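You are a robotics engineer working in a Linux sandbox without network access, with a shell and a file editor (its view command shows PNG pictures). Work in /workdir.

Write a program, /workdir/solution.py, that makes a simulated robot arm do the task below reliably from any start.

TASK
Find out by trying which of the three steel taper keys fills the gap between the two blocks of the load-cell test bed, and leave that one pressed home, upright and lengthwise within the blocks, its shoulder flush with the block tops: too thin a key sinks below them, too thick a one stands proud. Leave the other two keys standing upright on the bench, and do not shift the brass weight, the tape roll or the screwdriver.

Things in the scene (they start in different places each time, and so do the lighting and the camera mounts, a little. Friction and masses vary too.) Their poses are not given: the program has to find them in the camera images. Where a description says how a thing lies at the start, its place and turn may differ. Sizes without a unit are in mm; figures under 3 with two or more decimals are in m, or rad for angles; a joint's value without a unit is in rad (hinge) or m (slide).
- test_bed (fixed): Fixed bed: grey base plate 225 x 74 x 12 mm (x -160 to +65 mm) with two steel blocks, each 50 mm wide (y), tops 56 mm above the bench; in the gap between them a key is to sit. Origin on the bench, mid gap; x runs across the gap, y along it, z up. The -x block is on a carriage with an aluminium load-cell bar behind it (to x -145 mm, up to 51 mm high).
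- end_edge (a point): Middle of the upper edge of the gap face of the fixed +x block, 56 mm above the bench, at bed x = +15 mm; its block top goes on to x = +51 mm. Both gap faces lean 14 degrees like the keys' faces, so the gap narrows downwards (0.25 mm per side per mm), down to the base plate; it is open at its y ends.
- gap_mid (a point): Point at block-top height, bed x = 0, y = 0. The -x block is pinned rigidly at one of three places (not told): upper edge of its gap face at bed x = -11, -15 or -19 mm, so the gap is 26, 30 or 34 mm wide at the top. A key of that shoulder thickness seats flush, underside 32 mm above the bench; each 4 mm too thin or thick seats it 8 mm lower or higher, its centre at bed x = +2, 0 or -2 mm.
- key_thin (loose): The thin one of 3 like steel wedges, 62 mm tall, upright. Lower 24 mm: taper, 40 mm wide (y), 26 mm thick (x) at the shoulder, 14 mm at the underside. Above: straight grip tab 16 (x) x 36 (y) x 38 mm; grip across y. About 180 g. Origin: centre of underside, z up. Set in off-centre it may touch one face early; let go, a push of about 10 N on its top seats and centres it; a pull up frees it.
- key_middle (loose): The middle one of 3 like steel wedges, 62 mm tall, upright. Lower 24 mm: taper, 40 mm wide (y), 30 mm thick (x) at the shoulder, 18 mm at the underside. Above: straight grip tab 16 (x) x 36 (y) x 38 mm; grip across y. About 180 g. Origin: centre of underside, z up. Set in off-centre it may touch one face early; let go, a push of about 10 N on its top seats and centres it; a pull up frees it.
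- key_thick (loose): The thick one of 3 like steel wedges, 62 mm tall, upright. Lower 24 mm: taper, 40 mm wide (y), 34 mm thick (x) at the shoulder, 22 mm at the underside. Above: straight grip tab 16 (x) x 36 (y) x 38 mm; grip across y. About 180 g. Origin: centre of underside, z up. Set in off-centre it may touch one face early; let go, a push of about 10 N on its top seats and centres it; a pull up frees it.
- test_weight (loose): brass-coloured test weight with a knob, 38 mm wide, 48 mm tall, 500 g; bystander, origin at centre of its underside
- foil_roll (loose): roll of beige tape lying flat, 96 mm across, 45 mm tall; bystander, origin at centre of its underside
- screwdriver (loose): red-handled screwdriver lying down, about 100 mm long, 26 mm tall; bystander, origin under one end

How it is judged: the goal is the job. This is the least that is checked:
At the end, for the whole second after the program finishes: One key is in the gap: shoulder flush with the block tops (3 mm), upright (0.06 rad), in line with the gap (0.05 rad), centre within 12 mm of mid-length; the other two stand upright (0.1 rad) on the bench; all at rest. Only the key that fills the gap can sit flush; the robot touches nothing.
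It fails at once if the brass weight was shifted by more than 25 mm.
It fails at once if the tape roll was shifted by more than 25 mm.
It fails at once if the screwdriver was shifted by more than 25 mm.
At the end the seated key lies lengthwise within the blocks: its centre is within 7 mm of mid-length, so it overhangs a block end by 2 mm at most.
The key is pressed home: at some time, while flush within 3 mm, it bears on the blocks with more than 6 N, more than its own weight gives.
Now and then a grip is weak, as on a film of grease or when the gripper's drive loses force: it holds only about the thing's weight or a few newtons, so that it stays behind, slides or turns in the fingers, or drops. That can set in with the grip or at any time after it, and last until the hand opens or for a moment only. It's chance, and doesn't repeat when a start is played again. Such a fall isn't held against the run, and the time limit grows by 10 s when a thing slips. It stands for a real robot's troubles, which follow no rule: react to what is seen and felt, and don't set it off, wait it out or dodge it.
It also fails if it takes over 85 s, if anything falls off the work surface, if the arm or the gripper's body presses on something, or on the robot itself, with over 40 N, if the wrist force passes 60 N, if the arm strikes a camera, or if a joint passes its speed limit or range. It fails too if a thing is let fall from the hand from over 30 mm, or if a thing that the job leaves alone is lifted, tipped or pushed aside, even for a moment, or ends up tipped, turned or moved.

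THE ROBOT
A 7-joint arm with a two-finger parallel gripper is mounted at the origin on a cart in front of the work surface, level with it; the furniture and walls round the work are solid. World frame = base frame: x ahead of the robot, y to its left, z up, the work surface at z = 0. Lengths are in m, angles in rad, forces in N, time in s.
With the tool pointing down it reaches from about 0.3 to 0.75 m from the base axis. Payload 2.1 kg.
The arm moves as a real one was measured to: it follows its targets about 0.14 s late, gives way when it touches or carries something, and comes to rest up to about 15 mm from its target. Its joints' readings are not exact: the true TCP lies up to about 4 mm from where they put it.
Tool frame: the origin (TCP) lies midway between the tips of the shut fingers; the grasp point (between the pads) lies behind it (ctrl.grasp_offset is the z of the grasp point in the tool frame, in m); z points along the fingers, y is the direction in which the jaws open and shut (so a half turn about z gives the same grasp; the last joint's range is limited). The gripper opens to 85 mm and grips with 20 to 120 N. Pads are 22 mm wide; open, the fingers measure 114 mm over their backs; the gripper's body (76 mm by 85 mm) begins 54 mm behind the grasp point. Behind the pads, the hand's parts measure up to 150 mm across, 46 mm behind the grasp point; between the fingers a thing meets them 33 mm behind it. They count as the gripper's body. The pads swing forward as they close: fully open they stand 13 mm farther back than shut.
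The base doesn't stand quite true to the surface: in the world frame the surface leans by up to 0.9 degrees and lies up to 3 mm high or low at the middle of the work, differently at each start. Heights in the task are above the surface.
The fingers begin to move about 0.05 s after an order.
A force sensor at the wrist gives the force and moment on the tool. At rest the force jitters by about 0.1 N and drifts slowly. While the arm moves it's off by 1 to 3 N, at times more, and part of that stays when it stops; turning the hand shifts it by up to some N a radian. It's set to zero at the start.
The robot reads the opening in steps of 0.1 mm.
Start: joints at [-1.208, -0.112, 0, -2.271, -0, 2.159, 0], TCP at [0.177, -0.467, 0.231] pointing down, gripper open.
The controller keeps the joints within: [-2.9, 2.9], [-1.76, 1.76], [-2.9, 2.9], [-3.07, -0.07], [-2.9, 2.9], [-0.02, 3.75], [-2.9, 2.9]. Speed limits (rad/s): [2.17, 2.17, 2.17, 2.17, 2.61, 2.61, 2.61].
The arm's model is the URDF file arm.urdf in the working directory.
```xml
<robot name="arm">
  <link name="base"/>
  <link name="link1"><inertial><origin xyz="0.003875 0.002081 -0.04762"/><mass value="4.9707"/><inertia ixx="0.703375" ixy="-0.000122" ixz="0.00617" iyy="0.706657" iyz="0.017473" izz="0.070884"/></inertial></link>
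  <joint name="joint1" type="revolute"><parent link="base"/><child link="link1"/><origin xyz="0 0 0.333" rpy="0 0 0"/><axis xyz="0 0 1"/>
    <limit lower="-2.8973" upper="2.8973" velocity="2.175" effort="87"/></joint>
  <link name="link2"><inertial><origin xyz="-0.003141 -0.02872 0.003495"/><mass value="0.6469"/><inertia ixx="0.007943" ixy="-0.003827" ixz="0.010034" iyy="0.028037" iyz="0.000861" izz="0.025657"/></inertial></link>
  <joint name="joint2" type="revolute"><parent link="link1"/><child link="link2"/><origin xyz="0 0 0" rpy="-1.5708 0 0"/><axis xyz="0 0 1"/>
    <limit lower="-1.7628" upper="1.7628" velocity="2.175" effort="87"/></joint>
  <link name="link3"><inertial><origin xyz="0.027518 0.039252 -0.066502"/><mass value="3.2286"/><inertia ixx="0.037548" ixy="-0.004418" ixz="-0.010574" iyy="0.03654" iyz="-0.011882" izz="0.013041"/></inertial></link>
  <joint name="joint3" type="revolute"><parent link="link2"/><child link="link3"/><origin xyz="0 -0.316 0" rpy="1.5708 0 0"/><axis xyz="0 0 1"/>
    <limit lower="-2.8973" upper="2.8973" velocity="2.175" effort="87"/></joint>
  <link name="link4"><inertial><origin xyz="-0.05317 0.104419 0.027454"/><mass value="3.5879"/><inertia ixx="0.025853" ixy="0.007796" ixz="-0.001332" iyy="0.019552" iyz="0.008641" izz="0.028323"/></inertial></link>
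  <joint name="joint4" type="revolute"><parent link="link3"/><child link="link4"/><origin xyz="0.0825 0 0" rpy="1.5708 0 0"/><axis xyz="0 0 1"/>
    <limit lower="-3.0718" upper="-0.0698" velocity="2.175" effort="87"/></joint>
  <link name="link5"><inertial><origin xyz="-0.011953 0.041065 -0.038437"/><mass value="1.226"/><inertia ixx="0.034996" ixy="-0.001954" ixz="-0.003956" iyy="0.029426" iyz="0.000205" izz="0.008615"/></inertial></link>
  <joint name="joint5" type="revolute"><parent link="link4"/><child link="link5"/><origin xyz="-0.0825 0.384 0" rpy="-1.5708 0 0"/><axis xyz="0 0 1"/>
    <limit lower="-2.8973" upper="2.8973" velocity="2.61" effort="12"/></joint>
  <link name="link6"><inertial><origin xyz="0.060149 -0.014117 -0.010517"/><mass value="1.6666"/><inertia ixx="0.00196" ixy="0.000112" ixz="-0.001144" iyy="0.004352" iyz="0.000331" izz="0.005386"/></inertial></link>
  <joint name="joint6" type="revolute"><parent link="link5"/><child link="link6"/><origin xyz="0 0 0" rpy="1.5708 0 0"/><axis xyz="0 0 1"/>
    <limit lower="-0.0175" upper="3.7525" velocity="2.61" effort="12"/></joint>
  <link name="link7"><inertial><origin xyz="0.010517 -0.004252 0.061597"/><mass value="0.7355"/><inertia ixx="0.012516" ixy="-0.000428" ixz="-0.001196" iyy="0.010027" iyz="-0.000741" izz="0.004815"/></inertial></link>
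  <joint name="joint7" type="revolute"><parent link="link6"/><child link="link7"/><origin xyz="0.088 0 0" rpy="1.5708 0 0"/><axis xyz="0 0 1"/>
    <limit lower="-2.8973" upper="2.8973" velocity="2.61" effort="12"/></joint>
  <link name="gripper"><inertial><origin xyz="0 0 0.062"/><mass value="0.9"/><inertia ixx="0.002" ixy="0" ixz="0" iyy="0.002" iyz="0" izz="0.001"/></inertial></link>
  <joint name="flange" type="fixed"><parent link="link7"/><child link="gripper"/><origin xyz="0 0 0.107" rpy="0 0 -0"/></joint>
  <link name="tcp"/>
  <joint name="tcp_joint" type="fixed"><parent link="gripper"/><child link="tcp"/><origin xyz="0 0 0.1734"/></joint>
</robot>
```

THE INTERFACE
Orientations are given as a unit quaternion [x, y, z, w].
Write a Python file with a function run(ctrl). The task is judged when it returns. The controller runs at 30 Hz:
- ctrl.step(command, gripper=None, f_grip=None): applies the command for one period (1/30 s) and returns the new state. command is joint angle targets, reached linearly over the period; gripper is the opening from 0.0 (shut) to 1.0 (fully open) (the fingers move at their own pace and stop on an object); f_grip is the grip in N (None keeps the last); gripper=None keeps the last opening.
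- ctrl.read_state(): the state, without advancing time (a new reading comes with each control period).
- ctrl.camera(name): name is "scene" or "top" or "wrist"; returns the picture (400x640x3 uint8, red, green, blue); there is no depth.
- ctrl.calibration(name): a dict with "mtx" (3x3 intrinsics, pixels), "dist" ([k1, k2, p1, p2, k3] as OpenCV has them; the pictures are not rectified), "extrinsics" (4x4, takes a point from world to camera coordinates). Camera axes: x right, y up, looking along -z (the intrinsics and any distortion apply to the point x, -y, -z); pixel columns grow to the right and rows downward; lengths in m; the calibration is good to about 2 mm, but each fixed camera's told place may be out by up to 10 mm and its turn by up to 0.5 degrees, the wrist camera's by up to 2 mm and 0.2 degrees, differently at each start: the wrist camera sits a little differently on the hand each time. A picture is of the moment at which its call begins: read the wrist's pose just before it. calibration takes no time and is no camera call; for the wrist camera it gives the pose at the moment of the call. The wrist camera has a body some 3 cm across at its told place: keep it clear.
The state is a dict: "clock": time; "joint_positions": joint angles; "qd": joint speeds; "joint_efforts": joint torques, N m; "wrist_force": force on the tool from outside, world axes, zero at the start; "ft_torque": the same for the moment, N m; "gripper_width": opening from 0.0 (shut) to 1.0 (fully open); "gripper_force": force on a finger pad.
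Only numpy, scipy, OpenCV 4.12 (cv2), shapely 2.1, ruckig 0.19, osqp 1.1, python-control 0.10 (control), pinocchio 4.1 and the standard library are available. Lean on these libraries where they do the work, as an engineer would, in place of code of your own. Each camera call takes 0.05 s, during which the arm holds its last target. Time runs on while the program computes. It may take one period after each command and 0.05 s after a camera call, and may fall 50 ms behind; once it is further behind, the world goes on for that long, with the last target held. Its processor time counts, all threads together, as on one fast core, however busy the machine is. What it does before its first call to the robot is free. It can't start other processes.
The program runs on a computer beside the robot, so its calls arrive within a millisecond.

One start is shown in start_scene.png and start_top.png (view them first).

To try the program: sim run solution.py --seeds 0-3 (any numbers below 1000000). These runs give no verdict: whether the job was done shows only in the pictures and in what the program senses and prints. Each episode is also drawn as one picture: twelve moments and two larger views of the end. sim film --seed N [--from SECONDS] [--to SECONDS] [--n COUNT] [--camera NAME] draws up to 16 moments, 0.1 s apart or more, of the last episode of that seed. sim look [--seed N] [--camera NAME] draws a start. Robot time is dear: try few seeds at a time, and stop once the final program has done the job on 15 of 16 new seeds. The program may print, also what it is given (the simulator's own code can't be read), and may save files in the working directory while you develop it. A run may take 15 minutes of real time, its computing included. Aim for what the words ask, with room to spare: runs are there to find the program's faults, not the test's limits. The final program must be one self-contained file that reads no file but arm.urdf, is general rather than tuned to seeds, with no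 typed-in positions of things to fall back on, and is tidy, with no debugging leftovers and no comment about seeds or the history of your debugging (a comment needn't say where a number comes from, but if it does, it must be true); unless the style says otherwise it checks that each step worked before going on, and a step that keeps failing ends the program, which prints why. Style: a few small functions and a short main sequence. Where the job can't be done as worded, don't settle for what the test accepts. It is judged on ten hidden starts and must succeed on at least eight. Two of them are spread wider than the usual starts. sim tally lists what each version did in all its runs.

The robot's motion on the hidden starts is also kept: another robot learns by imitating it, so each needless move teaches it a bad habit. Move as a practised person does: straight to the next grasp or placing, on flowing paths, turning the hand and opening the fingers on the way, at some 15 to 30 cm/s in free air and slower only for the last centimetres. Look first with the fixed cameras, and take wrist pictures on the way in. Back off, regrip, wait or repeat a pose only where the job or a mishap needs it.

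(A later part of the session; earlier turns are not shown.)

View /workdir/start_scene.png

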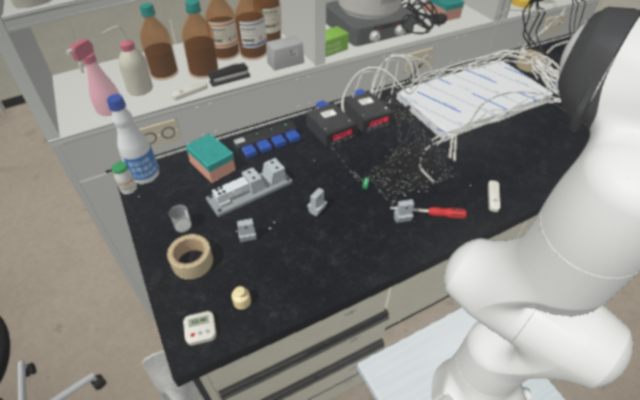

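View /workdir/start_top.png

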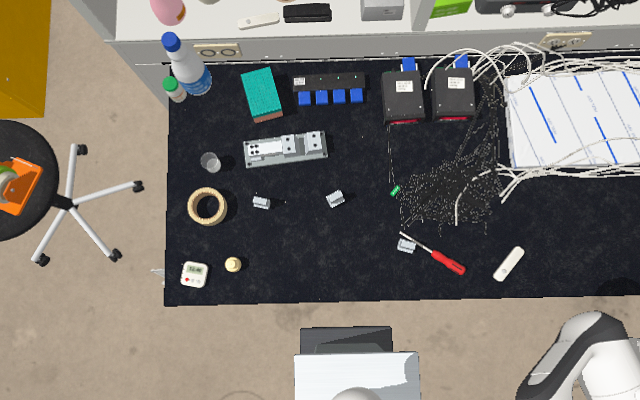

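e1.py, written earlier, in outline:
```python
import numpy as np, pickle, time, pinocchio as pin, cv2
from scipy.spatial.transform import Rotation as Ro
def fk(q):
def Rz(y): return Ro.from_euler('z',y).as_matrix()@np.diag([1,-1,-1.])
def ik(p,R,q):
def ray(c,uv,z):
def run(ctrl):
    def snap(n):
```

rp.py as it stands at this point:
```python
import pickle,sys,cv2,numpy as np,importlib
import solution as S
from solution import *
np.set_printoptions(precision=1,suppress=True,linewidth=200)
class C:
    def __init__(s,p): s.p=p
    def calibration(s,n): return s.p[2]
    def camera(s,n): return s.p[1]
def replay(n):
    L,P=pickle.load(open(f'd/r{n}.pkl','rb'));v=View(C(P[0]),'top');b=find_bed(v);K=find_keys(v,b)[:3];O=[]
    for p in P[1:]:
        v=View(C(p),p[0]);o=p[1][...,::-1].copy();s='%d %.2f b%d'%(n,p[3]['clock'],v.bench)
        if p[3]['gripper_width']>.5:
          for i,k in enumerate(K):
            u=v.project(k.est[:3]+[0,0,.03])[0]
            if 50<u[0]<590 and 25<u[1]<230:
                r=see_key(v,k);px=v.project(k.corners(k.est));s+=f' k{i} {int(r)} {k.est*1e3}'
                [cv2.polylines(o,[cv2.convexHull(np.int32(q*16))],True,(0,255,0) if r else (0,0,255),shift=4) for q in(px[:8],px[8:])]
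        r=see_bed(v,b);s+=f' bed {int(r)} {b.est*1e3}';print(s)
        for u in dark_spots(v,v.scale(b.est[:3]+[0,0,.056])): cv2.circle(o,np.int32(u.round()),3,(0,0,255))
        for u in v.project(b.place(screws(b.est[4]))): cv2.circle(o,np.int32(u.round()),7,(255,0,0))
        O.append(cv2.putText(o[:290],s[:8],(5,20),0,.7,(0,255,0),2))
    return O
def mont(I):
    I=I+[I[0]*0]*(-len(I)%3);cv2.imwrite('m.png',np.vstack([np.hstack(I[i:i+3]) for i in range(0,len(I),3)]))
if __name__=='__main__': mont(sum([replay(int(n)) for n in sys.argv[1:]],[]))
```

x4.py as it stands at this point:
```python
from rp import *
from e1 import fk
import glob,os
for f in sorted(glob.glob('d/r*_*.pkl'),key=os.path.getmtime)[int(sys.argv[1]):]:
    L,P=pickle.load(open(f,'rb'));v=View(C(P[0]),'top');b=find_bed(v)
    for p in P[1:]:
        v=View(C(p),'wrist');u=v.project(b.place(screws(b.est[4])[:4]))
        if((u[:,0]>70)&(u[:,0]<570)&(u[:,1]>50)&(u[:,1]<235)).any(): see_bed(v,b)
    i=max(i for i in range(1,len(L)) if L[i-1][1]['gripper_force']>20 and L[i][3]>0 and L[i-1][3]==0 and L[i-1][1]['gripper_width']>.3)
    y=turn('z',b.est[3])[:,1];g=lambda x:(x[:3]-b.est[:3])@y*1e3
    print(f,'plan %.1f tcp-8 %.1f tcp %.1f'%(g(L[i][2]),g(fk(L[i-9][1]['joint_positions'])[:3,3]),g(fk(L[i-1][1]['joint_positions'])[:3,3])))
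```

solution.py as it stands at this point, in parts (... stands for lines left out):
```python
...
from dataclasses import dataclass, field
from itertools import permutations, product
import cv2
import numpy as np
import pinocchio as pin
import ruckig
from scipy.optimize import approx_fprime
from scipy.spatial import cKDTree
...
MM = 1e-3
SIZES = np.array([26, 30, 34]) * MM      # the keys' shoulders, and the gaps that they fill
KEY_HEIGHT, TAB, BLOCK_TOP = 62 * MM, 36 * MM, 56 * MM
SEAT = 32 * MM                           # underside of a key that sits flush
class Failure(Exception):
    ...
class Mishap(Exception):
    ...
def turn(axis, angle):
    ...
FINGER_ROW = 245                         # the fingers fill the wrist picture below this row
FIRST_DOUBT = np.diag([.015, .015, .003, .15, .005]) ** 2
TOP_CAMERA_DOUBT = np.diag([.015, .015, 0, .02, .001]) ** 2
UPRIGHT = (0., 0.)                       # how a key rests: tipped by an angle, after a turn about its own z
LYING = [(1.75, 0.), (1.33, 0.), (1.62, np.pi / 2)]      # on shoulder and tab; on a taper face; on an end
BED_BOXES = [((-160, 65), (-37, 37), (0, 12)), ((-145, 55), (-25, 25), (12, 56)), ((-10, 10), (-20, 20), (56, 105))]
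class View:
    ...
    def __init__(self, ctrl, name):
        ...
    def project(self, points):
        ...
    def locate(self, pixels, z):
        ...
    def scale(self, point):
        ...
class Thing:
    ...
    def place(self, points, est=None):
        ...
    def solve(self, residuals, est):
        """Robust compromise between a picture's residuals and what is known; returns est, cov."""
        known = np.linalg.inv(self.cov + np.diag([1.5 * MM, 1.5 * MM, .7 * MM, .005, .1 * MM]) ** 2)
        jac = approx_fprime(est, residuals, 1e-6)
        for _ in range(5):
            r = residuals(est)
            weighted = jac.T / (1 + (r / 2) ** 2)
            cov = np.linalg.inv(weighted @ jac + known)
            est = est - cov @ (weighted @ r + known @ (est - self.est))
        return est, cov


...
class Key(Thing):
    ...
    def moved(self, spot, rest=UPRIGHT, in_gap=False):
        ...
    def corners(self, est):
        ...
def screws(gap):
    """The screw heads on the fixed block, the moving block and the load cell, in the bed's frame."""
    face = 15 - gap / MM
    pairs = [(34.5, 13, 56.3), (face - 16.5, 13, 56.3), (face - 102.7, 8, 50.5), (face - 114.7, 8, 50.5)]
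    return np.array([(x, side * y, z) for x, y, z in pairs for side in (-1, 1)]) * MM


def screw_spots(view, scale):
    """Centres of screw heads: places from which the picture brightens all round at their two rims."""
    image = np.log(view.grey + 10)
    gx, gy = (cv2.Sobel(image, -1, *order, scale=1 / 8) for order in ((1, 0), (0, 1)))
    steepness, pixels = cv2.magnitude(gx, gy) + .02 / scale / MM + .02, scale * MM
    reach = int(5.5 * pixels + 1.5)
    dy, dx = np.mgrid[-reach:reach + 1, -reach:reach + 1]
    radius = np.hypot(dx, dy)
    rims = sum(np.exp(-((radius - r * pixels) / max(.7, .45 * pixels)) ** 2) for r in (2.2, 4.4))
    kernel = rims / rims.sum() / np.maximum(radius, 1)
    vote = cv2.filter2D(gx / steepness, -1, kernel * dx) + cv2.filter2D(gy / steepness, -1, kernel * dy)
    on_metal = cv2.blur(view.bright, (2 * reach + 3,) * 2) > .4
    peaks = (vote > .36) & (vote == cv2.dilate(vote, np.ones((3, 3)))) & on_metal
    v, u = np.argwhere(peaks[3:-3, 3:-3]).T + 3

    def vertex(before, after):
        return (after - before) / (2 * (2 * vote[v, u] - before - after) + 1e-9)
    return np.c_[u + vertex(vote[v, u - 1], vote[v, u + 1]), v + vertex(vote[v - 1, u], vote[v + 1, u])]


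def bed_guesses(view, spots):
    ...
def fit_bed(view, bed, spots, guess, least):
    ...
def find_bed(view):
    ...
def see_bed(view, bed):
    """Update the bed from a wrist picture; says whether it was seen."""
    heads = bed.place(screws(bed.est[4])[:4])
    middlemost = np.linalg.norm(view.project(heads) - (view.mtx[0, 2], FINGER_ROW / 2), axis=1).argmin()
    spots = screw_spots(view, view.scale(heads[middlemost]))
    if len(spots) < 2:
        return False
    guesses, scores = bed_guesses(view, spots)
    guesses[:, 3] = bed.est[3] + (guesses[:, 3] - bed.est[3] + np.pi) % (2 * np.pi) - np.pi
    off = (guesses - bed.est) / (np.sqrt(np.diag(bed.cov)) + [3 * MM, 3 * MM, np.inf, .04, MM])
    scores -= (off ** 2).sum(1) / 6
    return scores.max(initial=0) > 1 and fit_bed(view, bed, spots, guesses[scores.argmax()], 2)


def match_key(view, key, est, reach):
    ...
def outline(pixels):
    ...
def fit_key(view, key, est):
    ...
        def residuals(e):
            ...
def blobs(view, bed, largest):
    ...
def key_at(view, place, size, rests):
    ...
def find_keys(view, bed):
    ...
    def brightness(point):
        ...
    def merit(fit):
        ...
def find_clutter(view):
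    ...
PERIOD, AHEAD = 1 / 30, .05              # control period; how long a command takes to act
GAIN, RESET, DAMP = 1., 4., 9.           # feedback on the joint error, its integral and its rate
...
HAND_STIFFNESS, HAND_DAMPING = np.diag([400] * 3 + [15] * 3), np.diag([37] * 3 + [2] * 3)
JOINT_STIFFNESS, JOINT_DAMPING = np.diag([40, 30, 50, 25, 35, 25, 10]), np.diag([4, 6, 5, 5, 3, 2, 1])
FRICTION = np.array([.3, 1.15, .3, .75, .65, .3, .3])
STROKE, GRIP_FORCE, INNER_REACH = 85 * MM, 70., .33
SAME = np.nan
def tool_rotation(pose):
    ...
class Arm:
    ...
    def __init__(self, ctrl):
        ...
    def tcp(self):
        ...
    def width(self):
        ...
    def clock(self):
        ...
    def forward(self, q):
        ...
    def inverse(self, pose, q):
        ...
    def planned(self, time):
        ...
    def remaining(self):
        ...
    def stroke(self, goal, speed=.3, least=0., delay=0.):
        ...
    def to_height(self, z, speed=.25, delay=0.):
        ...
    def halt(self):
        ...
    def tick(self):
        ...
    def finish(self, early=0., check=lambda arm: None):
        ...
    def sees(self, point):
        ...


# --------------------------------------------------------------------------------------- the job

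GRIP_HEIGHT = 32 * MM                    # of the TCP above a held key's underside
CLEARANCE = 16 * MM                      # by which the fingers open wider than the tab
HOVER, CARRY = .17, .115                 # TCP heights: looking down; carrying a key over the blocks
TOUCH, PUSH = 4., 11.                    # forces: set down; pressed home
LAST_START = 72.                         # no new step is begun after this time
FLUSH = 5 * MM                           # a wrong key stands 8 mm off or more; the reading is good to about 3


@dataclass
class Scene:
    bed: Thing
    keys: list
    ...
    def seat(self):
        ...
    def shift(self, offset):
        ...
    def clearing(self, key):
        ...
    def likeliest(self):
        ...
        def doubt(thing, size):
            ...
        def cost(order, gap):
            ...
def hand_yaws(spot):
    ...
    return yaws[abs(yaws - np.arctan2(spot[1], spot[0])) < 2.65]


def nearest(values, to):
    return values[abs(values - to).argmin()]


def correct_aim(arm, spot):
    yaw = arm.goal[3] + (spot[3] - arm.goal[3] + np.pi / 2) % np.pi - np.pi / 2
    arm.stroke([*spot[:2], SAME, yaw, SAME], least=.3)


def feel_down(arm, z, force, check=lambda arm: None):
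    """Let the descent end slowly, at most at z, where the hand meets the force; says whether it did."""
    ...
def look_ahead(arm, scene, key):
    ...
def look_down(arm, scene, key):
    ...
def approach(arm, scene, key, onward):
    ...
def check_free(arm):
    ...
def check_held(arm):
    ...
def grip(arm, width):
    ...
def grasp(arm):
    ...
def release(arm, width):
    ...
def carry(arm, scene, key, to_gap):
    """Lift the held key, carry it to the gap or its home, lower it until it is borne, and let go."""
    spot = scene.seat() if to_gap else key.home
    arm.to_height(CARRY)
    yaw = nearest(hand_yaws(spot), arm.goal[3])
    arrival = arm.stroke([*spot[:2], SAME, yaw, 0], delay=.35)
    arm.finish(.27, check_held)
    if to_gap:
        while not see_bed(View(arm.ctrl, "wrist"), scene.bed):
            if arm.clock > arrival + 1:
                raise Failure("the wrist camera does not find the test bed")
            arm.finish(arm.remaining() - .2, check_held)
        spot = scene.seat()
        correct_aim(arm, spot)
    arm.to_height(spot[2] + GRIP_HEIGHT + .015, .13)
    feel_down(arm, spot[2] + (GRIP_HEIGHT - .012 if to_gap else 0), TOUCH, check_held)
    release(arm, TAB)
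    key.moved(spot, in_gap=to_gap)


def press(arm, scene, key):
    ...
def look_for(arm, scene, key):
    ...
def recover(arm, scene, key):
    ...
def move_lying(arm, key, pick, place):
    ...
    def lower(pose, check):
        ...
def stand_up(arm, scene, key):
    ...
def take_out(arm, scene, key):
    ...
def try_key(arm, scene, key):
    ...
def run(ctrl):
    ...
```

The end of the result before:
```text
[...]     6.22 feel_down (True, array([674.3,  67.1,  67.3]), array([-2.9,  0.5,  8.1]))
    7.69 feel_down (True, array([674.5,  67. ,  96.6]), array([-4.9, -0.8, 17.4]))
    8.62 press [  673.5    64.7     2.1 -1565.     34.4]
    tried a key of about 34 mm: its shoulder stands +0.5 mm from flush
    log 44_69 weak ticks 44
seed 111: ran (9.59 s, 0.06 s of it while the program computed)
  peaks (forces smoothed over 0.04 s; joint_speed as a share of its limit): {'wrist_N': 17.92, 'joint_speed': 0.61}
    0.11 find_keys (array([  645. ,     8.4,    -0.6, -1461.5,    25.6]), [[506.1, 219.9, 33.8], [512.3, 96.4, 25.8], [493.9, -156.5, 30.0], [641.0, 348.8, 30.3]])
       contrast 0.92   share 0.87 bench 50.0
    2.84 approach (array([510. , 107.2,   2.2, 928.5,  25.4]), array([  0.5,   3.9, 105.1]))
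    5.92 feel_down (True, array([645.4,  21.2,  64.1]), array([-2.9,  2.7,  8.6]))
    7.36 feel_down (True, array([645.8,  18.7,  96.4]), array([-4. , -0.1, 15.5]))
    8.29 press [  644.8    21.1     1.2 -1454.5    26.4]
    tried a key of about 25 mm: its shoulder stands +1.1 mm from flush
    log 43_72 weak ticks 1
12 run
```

```bash
cd /workdir; python x3.py 20; cp m.png m2.png; python rp.py 42_65 39_46 33_87 >/dev/null 2>&1; python -c "
from rp import *
import rp
rp.key_pixels=None
src=open('rp.py').read().replace('if p[3][\'gripper_width\']>.5','if 0');exec(src.split('if __name__')[0])
mont(replay('42_65')[-3:]+replay('39_46')[-3:]+replay('33_87')[-3:]+replay('41_57')[-3:])"
```

View /workdir/m.png

View /workdir/m2.png

```text
r33_87 34.3 -1.9/34.5 -2.2/34.5 -3.8/34.4 => err 2.8 side 1 y 0.1 |
r34_90 25.6 1.0/26.0 1.5/25.8 -0.4/26.1 -0.1/26.1 -1.4/26.3 => err 1.5 side -1 y 1.8 |
r35_93 29.1 0.8/30.1 0.3/30.2 -0.3/30.3 -0.1/30.0 => err -1.3 side -1 y 2.3 |
r36_84 33.6 0.6/33.6 0.2/33.7 0.8/33.6 => err -2.2 side -1 y 3.5 |
r37_22 33.1 -0.3/33.0 -0.3/33.0 0.1/33.5 => err -0.7 side 1 y -1.1 |
r38_28 33.6 2.8/32.2 3.1/32.1 3.0/33.1 => err -1.1 side -1 y 2.8 |
r39_46 29.2 0.3/27.8 -0.1/27.8 0.0/29.7 => err -0.9 side -1 y 2.6 |
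r40_25 25.8 3.0/25.5 2.5/25.5 1.4/26.1 => err 0.4 side 1 y 0.8 |
r41_57 30.1 1.0/30.1 1.5/30.1 1.7/30.4 => err 2.8 side -1 y 2.0 |
r42_65 29.7 2.6/30.2 0.3/30.6 0.8/30.6 0.3/30.9 => err 3.1 side -1 y 3.4 |
r43_72 25.6 -0.3/26.3 2.2/26.1 0.4/26.2 0.8/26.2 1.3/26.3 => err 1.0 side -1 y 1.9 |
r44_69 33.6 0.6/34.3 1.4/34.2 1.8/34.2 2.2/34.3 => err 0.4 side -1 y 1.1 |
0.48687032067968866 1.699992466995588
Traceback (most recent call last):
  File "<string>", line 6, in <module>
    mont(replay('42_65')[-3:]+replay('39_46')[-3:]+replay('33_87')[-3:]+replay('41_57')[-3:])
         ~~~~~~^^^^^^^^^
  File "<string>", line 12, in replay
TypeError: %d format: a real number is required, not str
```

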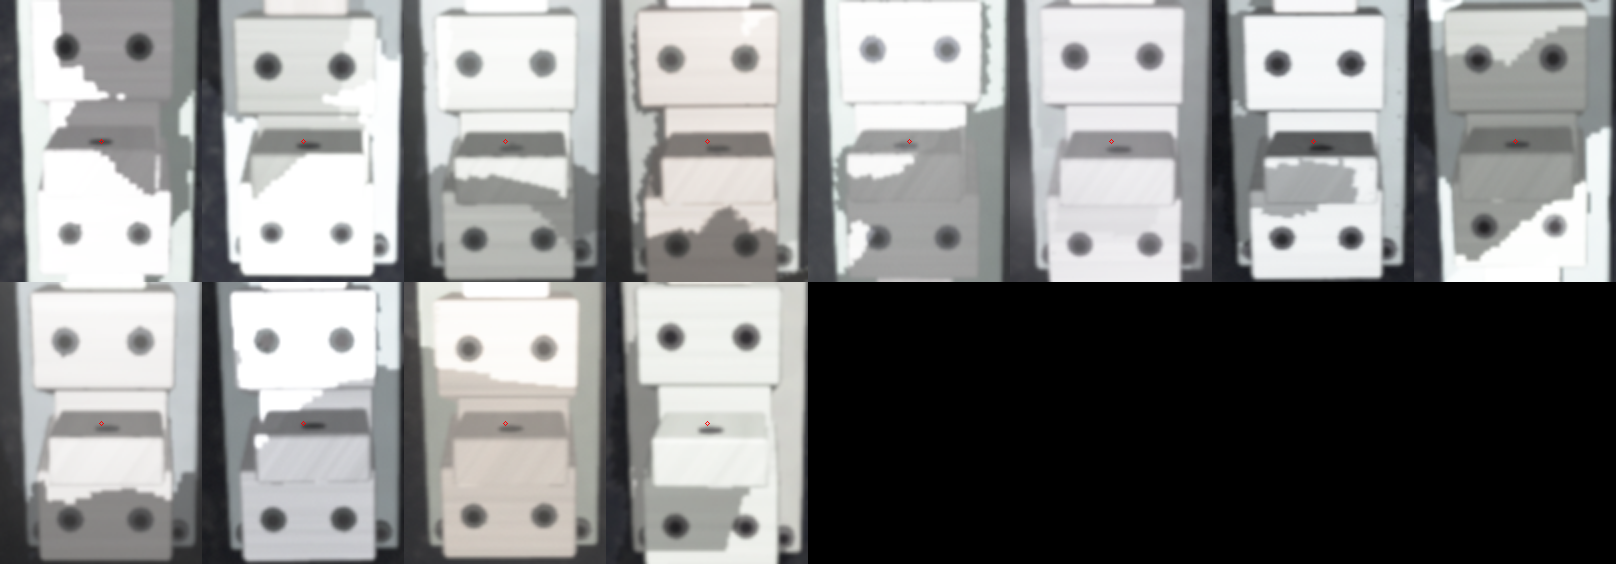

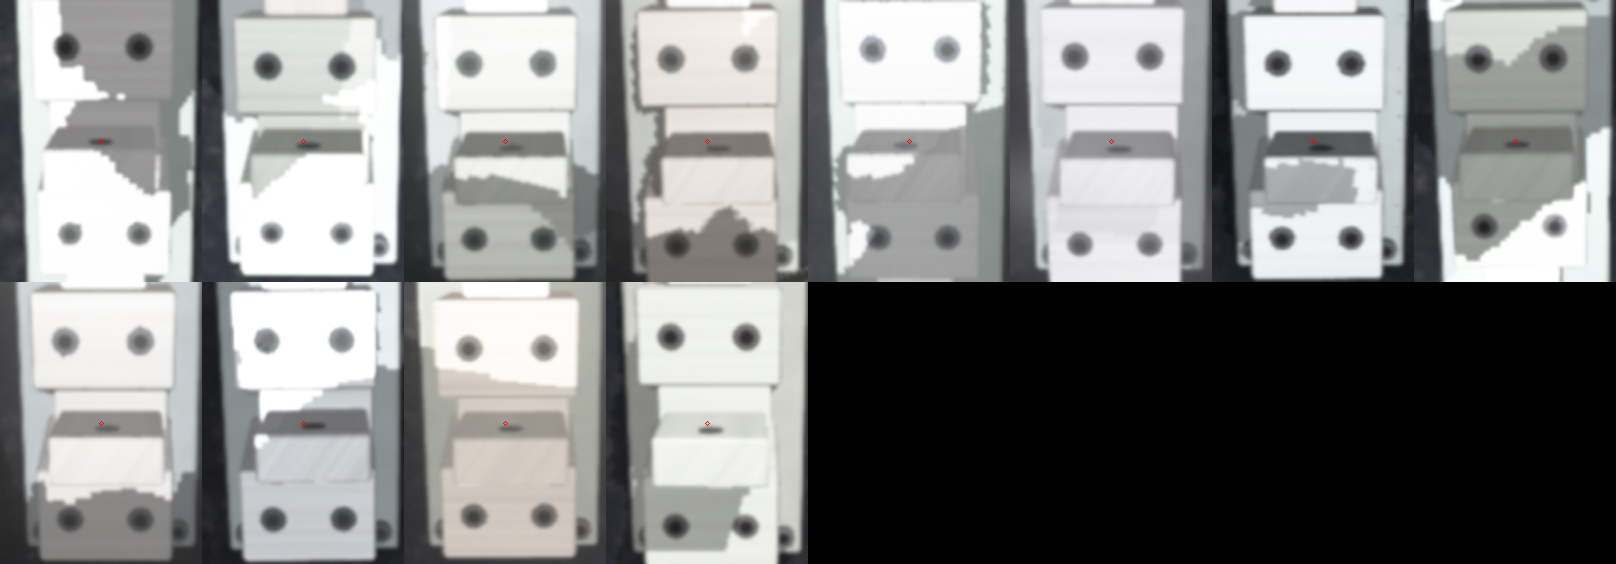

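```bash
cd /workdir; cat > x5.py <<'E'
from rp import *
from e1 import fk
import glob,os
F=[f for f in sorted(glob.glob('d/r*_*.pkl'),key=os.path.getmtime) if '28_41' not in f]
D=[pickle.load(open(f,'rb'))[1] for f in F]
for f,P in list(zip(F,D))[19:]+list(zip(F,D))[:8]:
    p=[p for p in P if p[3]['gripper_force']>15 and p[3]['gripper_width']>.3][-1];v=View(C(p),'wrist');T=fk(p[3]['joint_positions'])
    dot=T[:3,:3]@[-.008,0,-.012]+T[:3,3];c=v.project(dot)[0]
    pa=cv2.GaussianBlur(cv2.getRectSubPix(v.grey,(61,41),c.tolist()),(0,0),1.5);r=np.log(cv2.morphologyEx(pa,cv2.MORPH_CLOSE,np.ones((1,35)))/pa);w=np.maximum(r-.6*r.max(),0)
    print(f,'%.1f %.2f'%((w.sum(0)@np.arange(-30,31))/w.sum()/v.scale(dot)*1e3,r.max()),c)
src=open('solution.py').read()
for name,ed in(('base',[]),('thr.45',[('vote > .36','vote > (.45 if pixels>.6 else .36)')]),('thr.52',[('vote > .36','vote > (.52 if pixels>.6 else .36)')]),('thr.45 drift',[('vote > .36','vote > (.45 if pixels>.6 else .36)'),('.7 * MM, .005, .1 * MM','.3 * MM, .005, .3 * MM')]),('thr.45 gap',[('vote > .36','vote > (.45 if pixels>.6 else .36)'),('.7 * MM, .005, .1 * MM','.7 * MM, .005, .5 * MM')])):
    s=src
    for a,b in ed: assert a in s;s=s.replace(a,b)
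    import types;M=types.ModuleType('m');sys.modules['m']=M;exec(s,M.__dict__);E=[];G=[];miss=0;n=0
    for P in D:
        b=M.find_bed(M.View(C(P[0]),'top'));g=SIZES[abs(SIZES-b.est[4]).argmin()]
        for i,p in enumerate(P[1:],1):
            v=M.View(C(p),'wrist');u=v.project(b.place(screws(b.est[4])[:4]))
            if not((u[:,0]>70)&(u[:,0]<570)&(u[:,1]>50)&(u[:,1]<235)).any() or i==1: continue
            r=M.see_bed(v,b);miss+=not r;n+=1;G.append(b.est[4]-g)
            if P[i-1][3]['gripper_width']<.1 and P[i-1][3]['wrist_force'][2]>8:
                e=(fk(P[i-1][3]['joint_positions'])[2,3]-.094-b.est[2])*1e3;E.append(e-8*round(e/8))
    print(name,miss,n,'z %.2f %.2f %.1f'%(np.mean(E),np.std(E),np.abs(E).max()),'gap %.2f %.2f'%(np.std(G)*1e3,np.abs(G).max()*1e3))
E
python x5.py
```

```text
d/r33_87.pkl 0.7 0.65 [292.7833 253.5755]
d/r34_90.pkl 0.8 0.75 [292.7671 253.5697]
d/r35_93.pkl 1.5 0.60 [292.7533 253.5759]
d/r36_84.pkl 0.3 0.56 [292.7617 253.5658]
d/r37_22.pkl 0.2 0.42 [292.7784 253.576 ]
d/r38_28.pkl 0.6 0.49 [292.764 253.548]
d/r39_46.pkl 1.1 0.91 [292.7805 253.5547]
d/r40_25.pkl 2.2 0.56 [292.7828 253.5475]
d/r41_57.pkl 0.2 0.48 [292.7559 253.563 ]
d/r42_65.pkl 2.5 0.87 [292.7654 253.5801]
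d/r43_72.pkl 0.8 0.53 [292.7781 253.5617]
d/r44_69.pkl 0.5 0.77 [292.7705 253.5719]
d/r13_49.pkl 0.4 0.78 [292.7757 253.5503]
d/r14_48.pkl 1.2 0.54 [292.7702 253.5574]
d/r15_50.pkl -0.6 0.72 [292.7458 253.572 ]
d/r16_51.pkl 1.3 0.79 [292.7522 253.5519]
d/r17_85.pkl 0.4 0.63 [292.7582 253.5581]
d/r18_94.pkl -0.4 0.79 [292.771  253.5586]
d/r19_7.pkl 0.1 0.64 [292.7619 253.5569]
d/r20_20.pkl 0.6 0.56 [292.7524 253.5586]
base 3 132 z 0.04 1.64 3.5 gap 0.54 2.17
thr.45 3 132 z 0.03 1.65 3.5 gap 0.49 2.17
thr.52 3 132 z 0.06 1.56 3.6 gap 0.38 1.19
thr.45 drift 3 132 z 0.17 1.60 3.5 gap 0.51 2.28
thr.45 gap 3 132 z 0.08 1.63 3.6 gap 0.52 2.52
```

```bash
cd /workdir; python - <<'E'
s=open('solution.py').read()
def rep(a,b):
    global s
    assert s.count(a)==1,a
    s=s.replace(a,b)
rep("def screw_spots(view, scale):","def screw_spots(view, scale, clearness=0.):")
rep('''all round at their two rims."""''','''all round at their two rims.

    A spot whose vote is under `clearness` times the best is left out as partly hidden.
    """''')
rep("(vote > .36)","(vote > max(.36, clearness * vote.max()))")
rep("view.scale(heads[middlemost]))","view.scale(heads[middlemost]), .68)")
rep("""        correct_aim(arm, spot)
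""","""        spot[:2] *= 1 - OUTWARD_GIVE / np.hypot(*spot[:2])
        correct_aim(arm, spot)
""")
rep("TOUCH, PUSH =","OUTWARD_GIVE = 1.2 * MM                  # the hand creeps away from the base as it sets a key down\nTOUCH, PUSH =")
rep("good to about 3","good to about 3.5")
open('solution.py','w').write(s)
s=open('x5.py').read()
a=s.index("for name,ed");b=s.index("    s=src")
s=s[:a]+"for name,ed in[(t,[(', .68)',', %s)'%t)]) for t in(.6,.68,.75)]:\n"+s[b:]
open('x5.py','w').write(s)
E
python x5.py | tail -3; sed -n '/^# -* the job/,$p' solution.py; awk 'length>120' solution.py; wc -l solution.py
```

```text
0.6 3 132 z 0.09 1.57 3.5 gap 0.38 1.15
0.68 3 132 z 0.03 1.55 3.6 gap 0.39 1.19
0.75 3 132 z -0.38 1.39 2.9 gap 0.37 1.00
# --------------------------------------------------------------------------------------- the job

GRIP_HEIGHT = 32 * MM                    # of the TCP above a held key's underside
CLEARANCE = 16 * MM                      # by which the fingers open wider than the tab
HOVER, CARRY = .17, .115                 # TCP heights: looking down; carrying a key over the blocks
OUTWARD_GIVE = 1.2 * MM                  # the hand creeps away from the base as it sets a key down
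TOUCH, PUSH = 4., 11.                    # forces: set down; pressed home
LAST_START = 72.                         # no new step is begun after this time
FLUSH = 5 * MM                           # a wrong key stands 8 mm off or more; the reading is good to about 3.5


@dataclass
class Scene:
    bed: Thing
    keys: list
    clutter: np.ndarray

    def seat(self):
        """x, y, z and yaw of a key that sits flush in the gap."""
        return np.r_[self.bed.place(np.array([15 * MM - self.bed.est[4] / 2, 0, SEAT])), self.bed.est[3]]

    def shift(self, offset):
        """Take the top camera's error, as found on the first key, off all that it has seen."""
        if not any(key.home is not None for key in self.keys):
            self.clutter += offset
            for thing in self.bed, *self.keys:
                thing.est[:2] += offset

    def clearing(self, key):
        """x, y, z and yaw of a free strip of bench near a key, sideways to the arm and in easy reach."""
        others = [other.est[:2] for other in self.keys[:3] if other is not key]
        things = cKDTree(np.vstack([self.clutter[np.linalg.norm(self.clutter - key.home[:2], axis=1) > .04], others]))
        radius, bearing = (grid.ravel() for grid in np.mgrid[.46:.6:.02, -.5:.5:.04])
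        strips = (radius[:, None] + 1j * np.linspace(-.09, .09, 7)) * np.exp(1j * bearing[:, None])
        room = things.query(np.stack([strips.real, strips.imag], -1))[0].min(1)
        best = (np.minimum(room, .08) - .05 * abs(strips[:, 3] - complex(*key.est[:2]))).argmax()
        return np.array([strips[best, 3].real, strips[best, 3].imag, key.est[2], bearing[best] + np.pi / 2])

    def likeliest(self):
        """The key most likely to fill the gap, by the pictures and the trials so far."""
        if len(self.keys) < 3:
            raise Failure("the three keys are not all to be seen")

        def doubt(thing, size):
            return min(12, (thing.est[4] - size) ** 2 / (thing.cov[4, 4] + MM ** 2))

        def cost(order, gap):
            misfits = [proud - 2 * (size - SIZES[gap]) for key, size in zip(order, SIZES) for proud in key.trials]
            return (doubt(self.bed, SIZES[gap]) + sum(map(doubt, order, SIZES))
                    + sum(min(40, (misfit / MM) ** 2) for misfit in misfits))
        order, gap = min(product(permutations(self.keys[:3]), range(3)), key=lambda case: cost(*case))
        return order[gap]


def hand_yaws(spot):
    """The hand's yaws, a half turn apart, for a key at a spot (x, y, z, yaw) that the last joint reaches."""
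    yaws = spot[3] + np.pi * np.arange(-4, 5)
    return yaws[abs(yaws - np.arctan2(spot[1], spot[0])) < 2.65]


def nearest(values, to):
    return values[abs(values - to).argmin()]


def correct_aim(arm, spot):
    yaw = arm.goal[3] + (spot[3] - arm.goal[3] + np.pi / 2) % np.pi - np.pi / 2
    arm.stroke([*spot[:2], SAME, yaw, SAME], least=.3)


def feel_down(arm, z, force, check=lambda arm: None):
    """Let the descent end slowly, at most at z, where the hand meets the force; says whether it did."""
    arm.to_height(z, .04, delay=max(0, arm.remaining() - .3))
    felt = 0
    while arm.remaining() > 0 and felt < 3:
        arm.tick()
        check(arm)
        felt = felt + 1 if arm.state["wrist_force"][2] > force else 0
        arm.yielding = arm.tcp[2] < z + .035
    arm.halt()
    return felt > 0


def look_ahead(arm, scene, key):
    """Correct the aim at a key whose place is only roughly known, as it comes into the wrist picture."""
    while arm.remaining() > .9 or (arm.remaining() > .6 and not arm.sees(key.est[:3] + [0, 0, .03])):
        arm.tick()
    contrast, est = match_key(View(arm.ctrl, "wrist"), key, key.est, .028)
    if contrast > .5:
        scene.shift((est - key.est)[:2])
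        key.est = est
        correct_aim(arm, est)


def look_down(arm, scene, key):
    """Measure the key under the hand, and the bed if it is in the picture too."""
    view = View(arm.ctrl, "wrist")
    contrast, est = match_key(view, key, key.est, .025)
    share, est, cov = fit_key(view, key, est)
    if min(contrast, share) < .45:
        raise Mishap("the key is not seen as expected")
    key.est, key.cov, key.home = est, cov, est.copy() if key.home is None else key.home
    correct_aim(arm, est)
    if any(map(arm.sees, scene.bed.place(screws(scene.bed.est[4])[:4]))):
        see_bed(view, scene.bed)


def approach(arm, scene, key, onward):
    """Swing over a standing key and begin to descend, with the yaw that leaves least to turn in all."""
    yaw = min(hand_yaws(key.est), key=lambda y: abs(y - arm.goal[3]) + 1.1 * abs(hand_yaws(onward) - y).min())
    arm.opening = TAB + CLEARANCE * (2 if key.in_gap else 1)
    arrival = arm.stroke([*key.est[:2], HOVER, yaw, 0])
    if key.home is None:
        look_ahead(arm, scene, key)
    arm.finish(.4)
    arm.to_height(key.est[2] + GRIP_HEIGHT, .2)
    while arm.clock < arrival and arm.tcp[2] > HOVER - .03:
        arm.tick()
    if not key.in_gap:
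        look_down(arm, scene, key)


def check_free(arm):
    if np.linalg.norm(arm.state["wrist_force"]) > 15:
        raise Mishap("the hand ran into something")


def check_held(arm):
    if arm.width < 10 * MM:
        raise Mishap("the key has slipped from the fingers")


def grip(arm, width):
    arm.opening, arm.yielding, start, before = 0, False, arm.clock, np.inf
    while arm.state["gripper_force"] < GRIP_FORCE / 2 and (arm.clock < start + .2 or arm.width < before - .2 * MM):
        before = arm.width
        arm.tick()
    if abs(arm.width - width) > 6 * MM:
        raise Mishap("the fingers did not close on the key's tab")


def grasp(arm):
    """End the descent round a standing key and grip its tab."""
    arm.finish(check=check_free)
    grip(arm, TAB)


def release(arm, width):
    arm.opening, arm.yielding, until = width + CLEARANCE, False, arm.clock + 1
    while arm.width < width + 4 * MM and arm.clock < until:
        arm.tick()


def carry(arm, scene, key, to_gap):
    """Lift the held key, carry it to the gap or its home, lower it until it is borne, and let go."""
    spot = scene.seat() if to_gap else key.home
    arm.to_height(CARRY)
    yaw = nearest(hand_yaws(spot), arm.goal[3])
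    arrival = arm.stroke([*spot[:2], SAME, yaw, 0], delay=.35)
    arm.finish(.27, check_held)
    if to_gap:
        while not see_bed(View(arm.ctrl, "wrist"), scene.bed):
            if arm.clock > arrival + 1:
                raise Failure("the wrist camera does not find the test bed")
            arm.finish(arm.remaining() - .2, check_held)
        spot = scene.seat()
        spot[:2] *= 1 - OUTWARD_GIVE / np.hypot(*spot[:2])
        correct_aim(arm, spot)
    arm.to_height(spot[2] + GRIP_HEIGHT + .015, .13)
    feel_down(arm, spot[2] + (GRIP_HEIGHT - .012 if to_gap else 0), TOUCH, check_held)
    release(arm, TAB)
    key.moved(spot, in_gap=to_gap)


def press(arm, scene, key):
    """Push the key home with shut fingers and withdraw; returns how far its shoulder stands proud."""
    flush = scene.seat()[2] + KEY_HEIGHT
    arm.to_height(max(flush + .014, arm.tcp[2] + .04))
    arm.finish(.25)
    arm.opening = 0
    while arm.width > 25 * MM and arm.state["gripper_force"] < 5:
        arm.tick()
    if not feel_down(arm, flush - .04, PUSH):
        raise Mishap("no key is felt in the gap")
    see_bed(View(arm.ctrl, "wrist"), scene.bed)
    top, arm.yielding = arm.tcp[2], False
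    arm.to_height(HOVER)
    arm.finish(.4)
    arm.opening = TAB + CLEARANCE
    arm.finish()
    see_bed(View(arm.ctrl, "wrist"), scene.bed)
    key.est[2] = top - KEY_HEIGHT
    return key.est[2] - scene.seat()[2]


def look_for(arm, scene, key):
    """Look down on where a key went missing; updates it and says whether it is on the bench there."""
    arm.halt()
    place, arm.yielding = arm.goal[:2], False
    others = [other.est[:2] for other in scene.keys[:3] if other is not key]
    for height in .19, .32:
        arm.stroke([*(place + .04 * tool_rotation(arm.goal)[:2, 0]), SAME, SAME, 0], .22, delay=.35)
        arm.to_height(height)
        arm.opening = TAB + CLEARANCE
        arm.finish()
        view = View(arm.ctrl, "wrist")
        see_bed(view, scene.bed)
        near = [p for p in blobs(view, scene.bed, 4000)
                if np.hypot(*(p[:2] - place)) < height * .7 and all(np.hypot(*(p[:2] - o)) > .03 for o in others)]
        score, found = max((key_at(view, p, key.est[4], [UPRIGHT, *LYING]) for p in near),
                           key=lambda fit: fit[0], default=(0, None))
        if score > 1.25:
            key.moved(found.est, found.rest)
            return True
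    return False


def recover(arm, scene, key):
    """Find out where a key is after a mishap. One that is not on the bench is sought in the gap."""
    near_gap = np.hypot(*(arm.tcp - scene.seat()[:3])[:2]) < .08
    key.trials.clear()
    if look_for(arm, scene, key):
        key.home = key.est.copy() if key.home is None else key.home
    elif key.home is None:
        scene.keys.remove(key)
    elif near_gap:
        key.moved(scene.seat() - [0, 0, .005, 0], in_gap=True)
    else:
        raise Failure("the dropped key is not to be found")


def move_lying(arm, key, pick, place):
    """Grasp a lying key's tab in one pose, with the fingertips just off the bench, and set it down in another."""
    def lower(pose, check):
        arm.to_height(CARRY)
        arm.stroke(np.r_[pose[:2], SAME, pose[3:]], .22, delay=.4)
        arm.finish(.35, check)
        arm.to_height(pose[2] + .012, .15)
        feel_down(arm, pose[2] - .012, TOUCH, check)
    width = 16 * MM if key.rest[1] else TAB
    arm.opening = width + CLEARANCE
    lower(pick, lambda arm: None)
    arm.to_height(arm.tcp[2] + 2 * MM)
    arm.finish()
    grip(arm, width)
    lower(place, check_held)
    release(arm, width)


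def stand_up(arm, scene, key):
    """Lay a fallen key sideways to the arm in a clearing; regrasp it with the hand tilted and tilt it upright."""
    tab = key.place(np.array([14 * MM, 0, 0]))
    spot = scene.clearing(key)
    yaw = nearest(hand_yaws(key.est), arm.goal[3])
    sideways = nearest(hand_yaws(spot), yaw)
    move_lying(arm, key, np.r_[tab, yaw, 0], np.r_[spot[:3], sideways, 0])
    lean = np.sign(np.cos(yaw - key.est[3]))
    move_lying(arm, key, np.r_[spot[:2], spot[2] + 8 * MM, sideways, lean * .8],
               np.r_[spot[:2], spot[2] + 38 * MM, sideways, lean * (.8 - key.rest[0])])
    key.moved(np.r_[spot[:3], sideways + key.rest[1]])
    key.home = key.est.copy()
    arm.to_height(HOVER)
    arm.stroke([SAME, SAME, SAME, SAME, 0], .22, delay=.35)
    arm.finish()
    look_down(arm, scene, key)


def take_out(arm, scene, key):
    """Pull a key from the gap, put it back in its place and check that it stands there."""
    approach(arm, scene, key, key.home)
    grasp(arm)
    carry(arm, scene, key, to_gap=False)
    arm.to_height(HOVER)
    arm.finish(.2)
    look_down(arm, scene, key)


def try_key(arm, scene, key):
    """Set a key in the gap and press it home; says whether it sits flush."""
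    approach(arm, scene, key, scene.seat())
    if scene.likeliest() is not key:
        arm.halt()
        return False
    grasp(arm)
    carry(arm, scene, key, to_gap=True)
    proud = press(arm, scene, key)
    key.trials.append(proud)
    print(f"tried a key of about {key.est[4] / MM:.0f} mm: its shoulder stands {proud / MM:+.1f} mm from flush")
    return abs(proud) < FLUSH and scene.likeliest() is key


def run(ctrl):
    arm = Arm(ctrl)
    try:
        view = View(ctrl, "top")
        bed = find_bed(view)
        scene = Scene(bed, find_keys(view, bed), find_clutter(view))
        while arm.clock < LAST_START:
            key = next((k for k in scene.keys if k.in_gap or k.rest != UPRIGHT), None) or scene.likeliest()
            try:
                if key.in_gap:
                    take_out(arm, scene, key)
                elif key.rest != UPRIGHT:
                    stand_up(arm, scene, key)
                elif try_key(arm, scene, key):
                    print("done: this key fills the gap and is pressed home")
                    return
            except Mishap as mishap:
                print(f"mishap: {mishap}")
                recover(arm, scene, key)
        raise Failure("no key sits flush, and the time is running out")
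    except Failure as failure:
        print(f"giving up: {failure}")
747 solution.py
```

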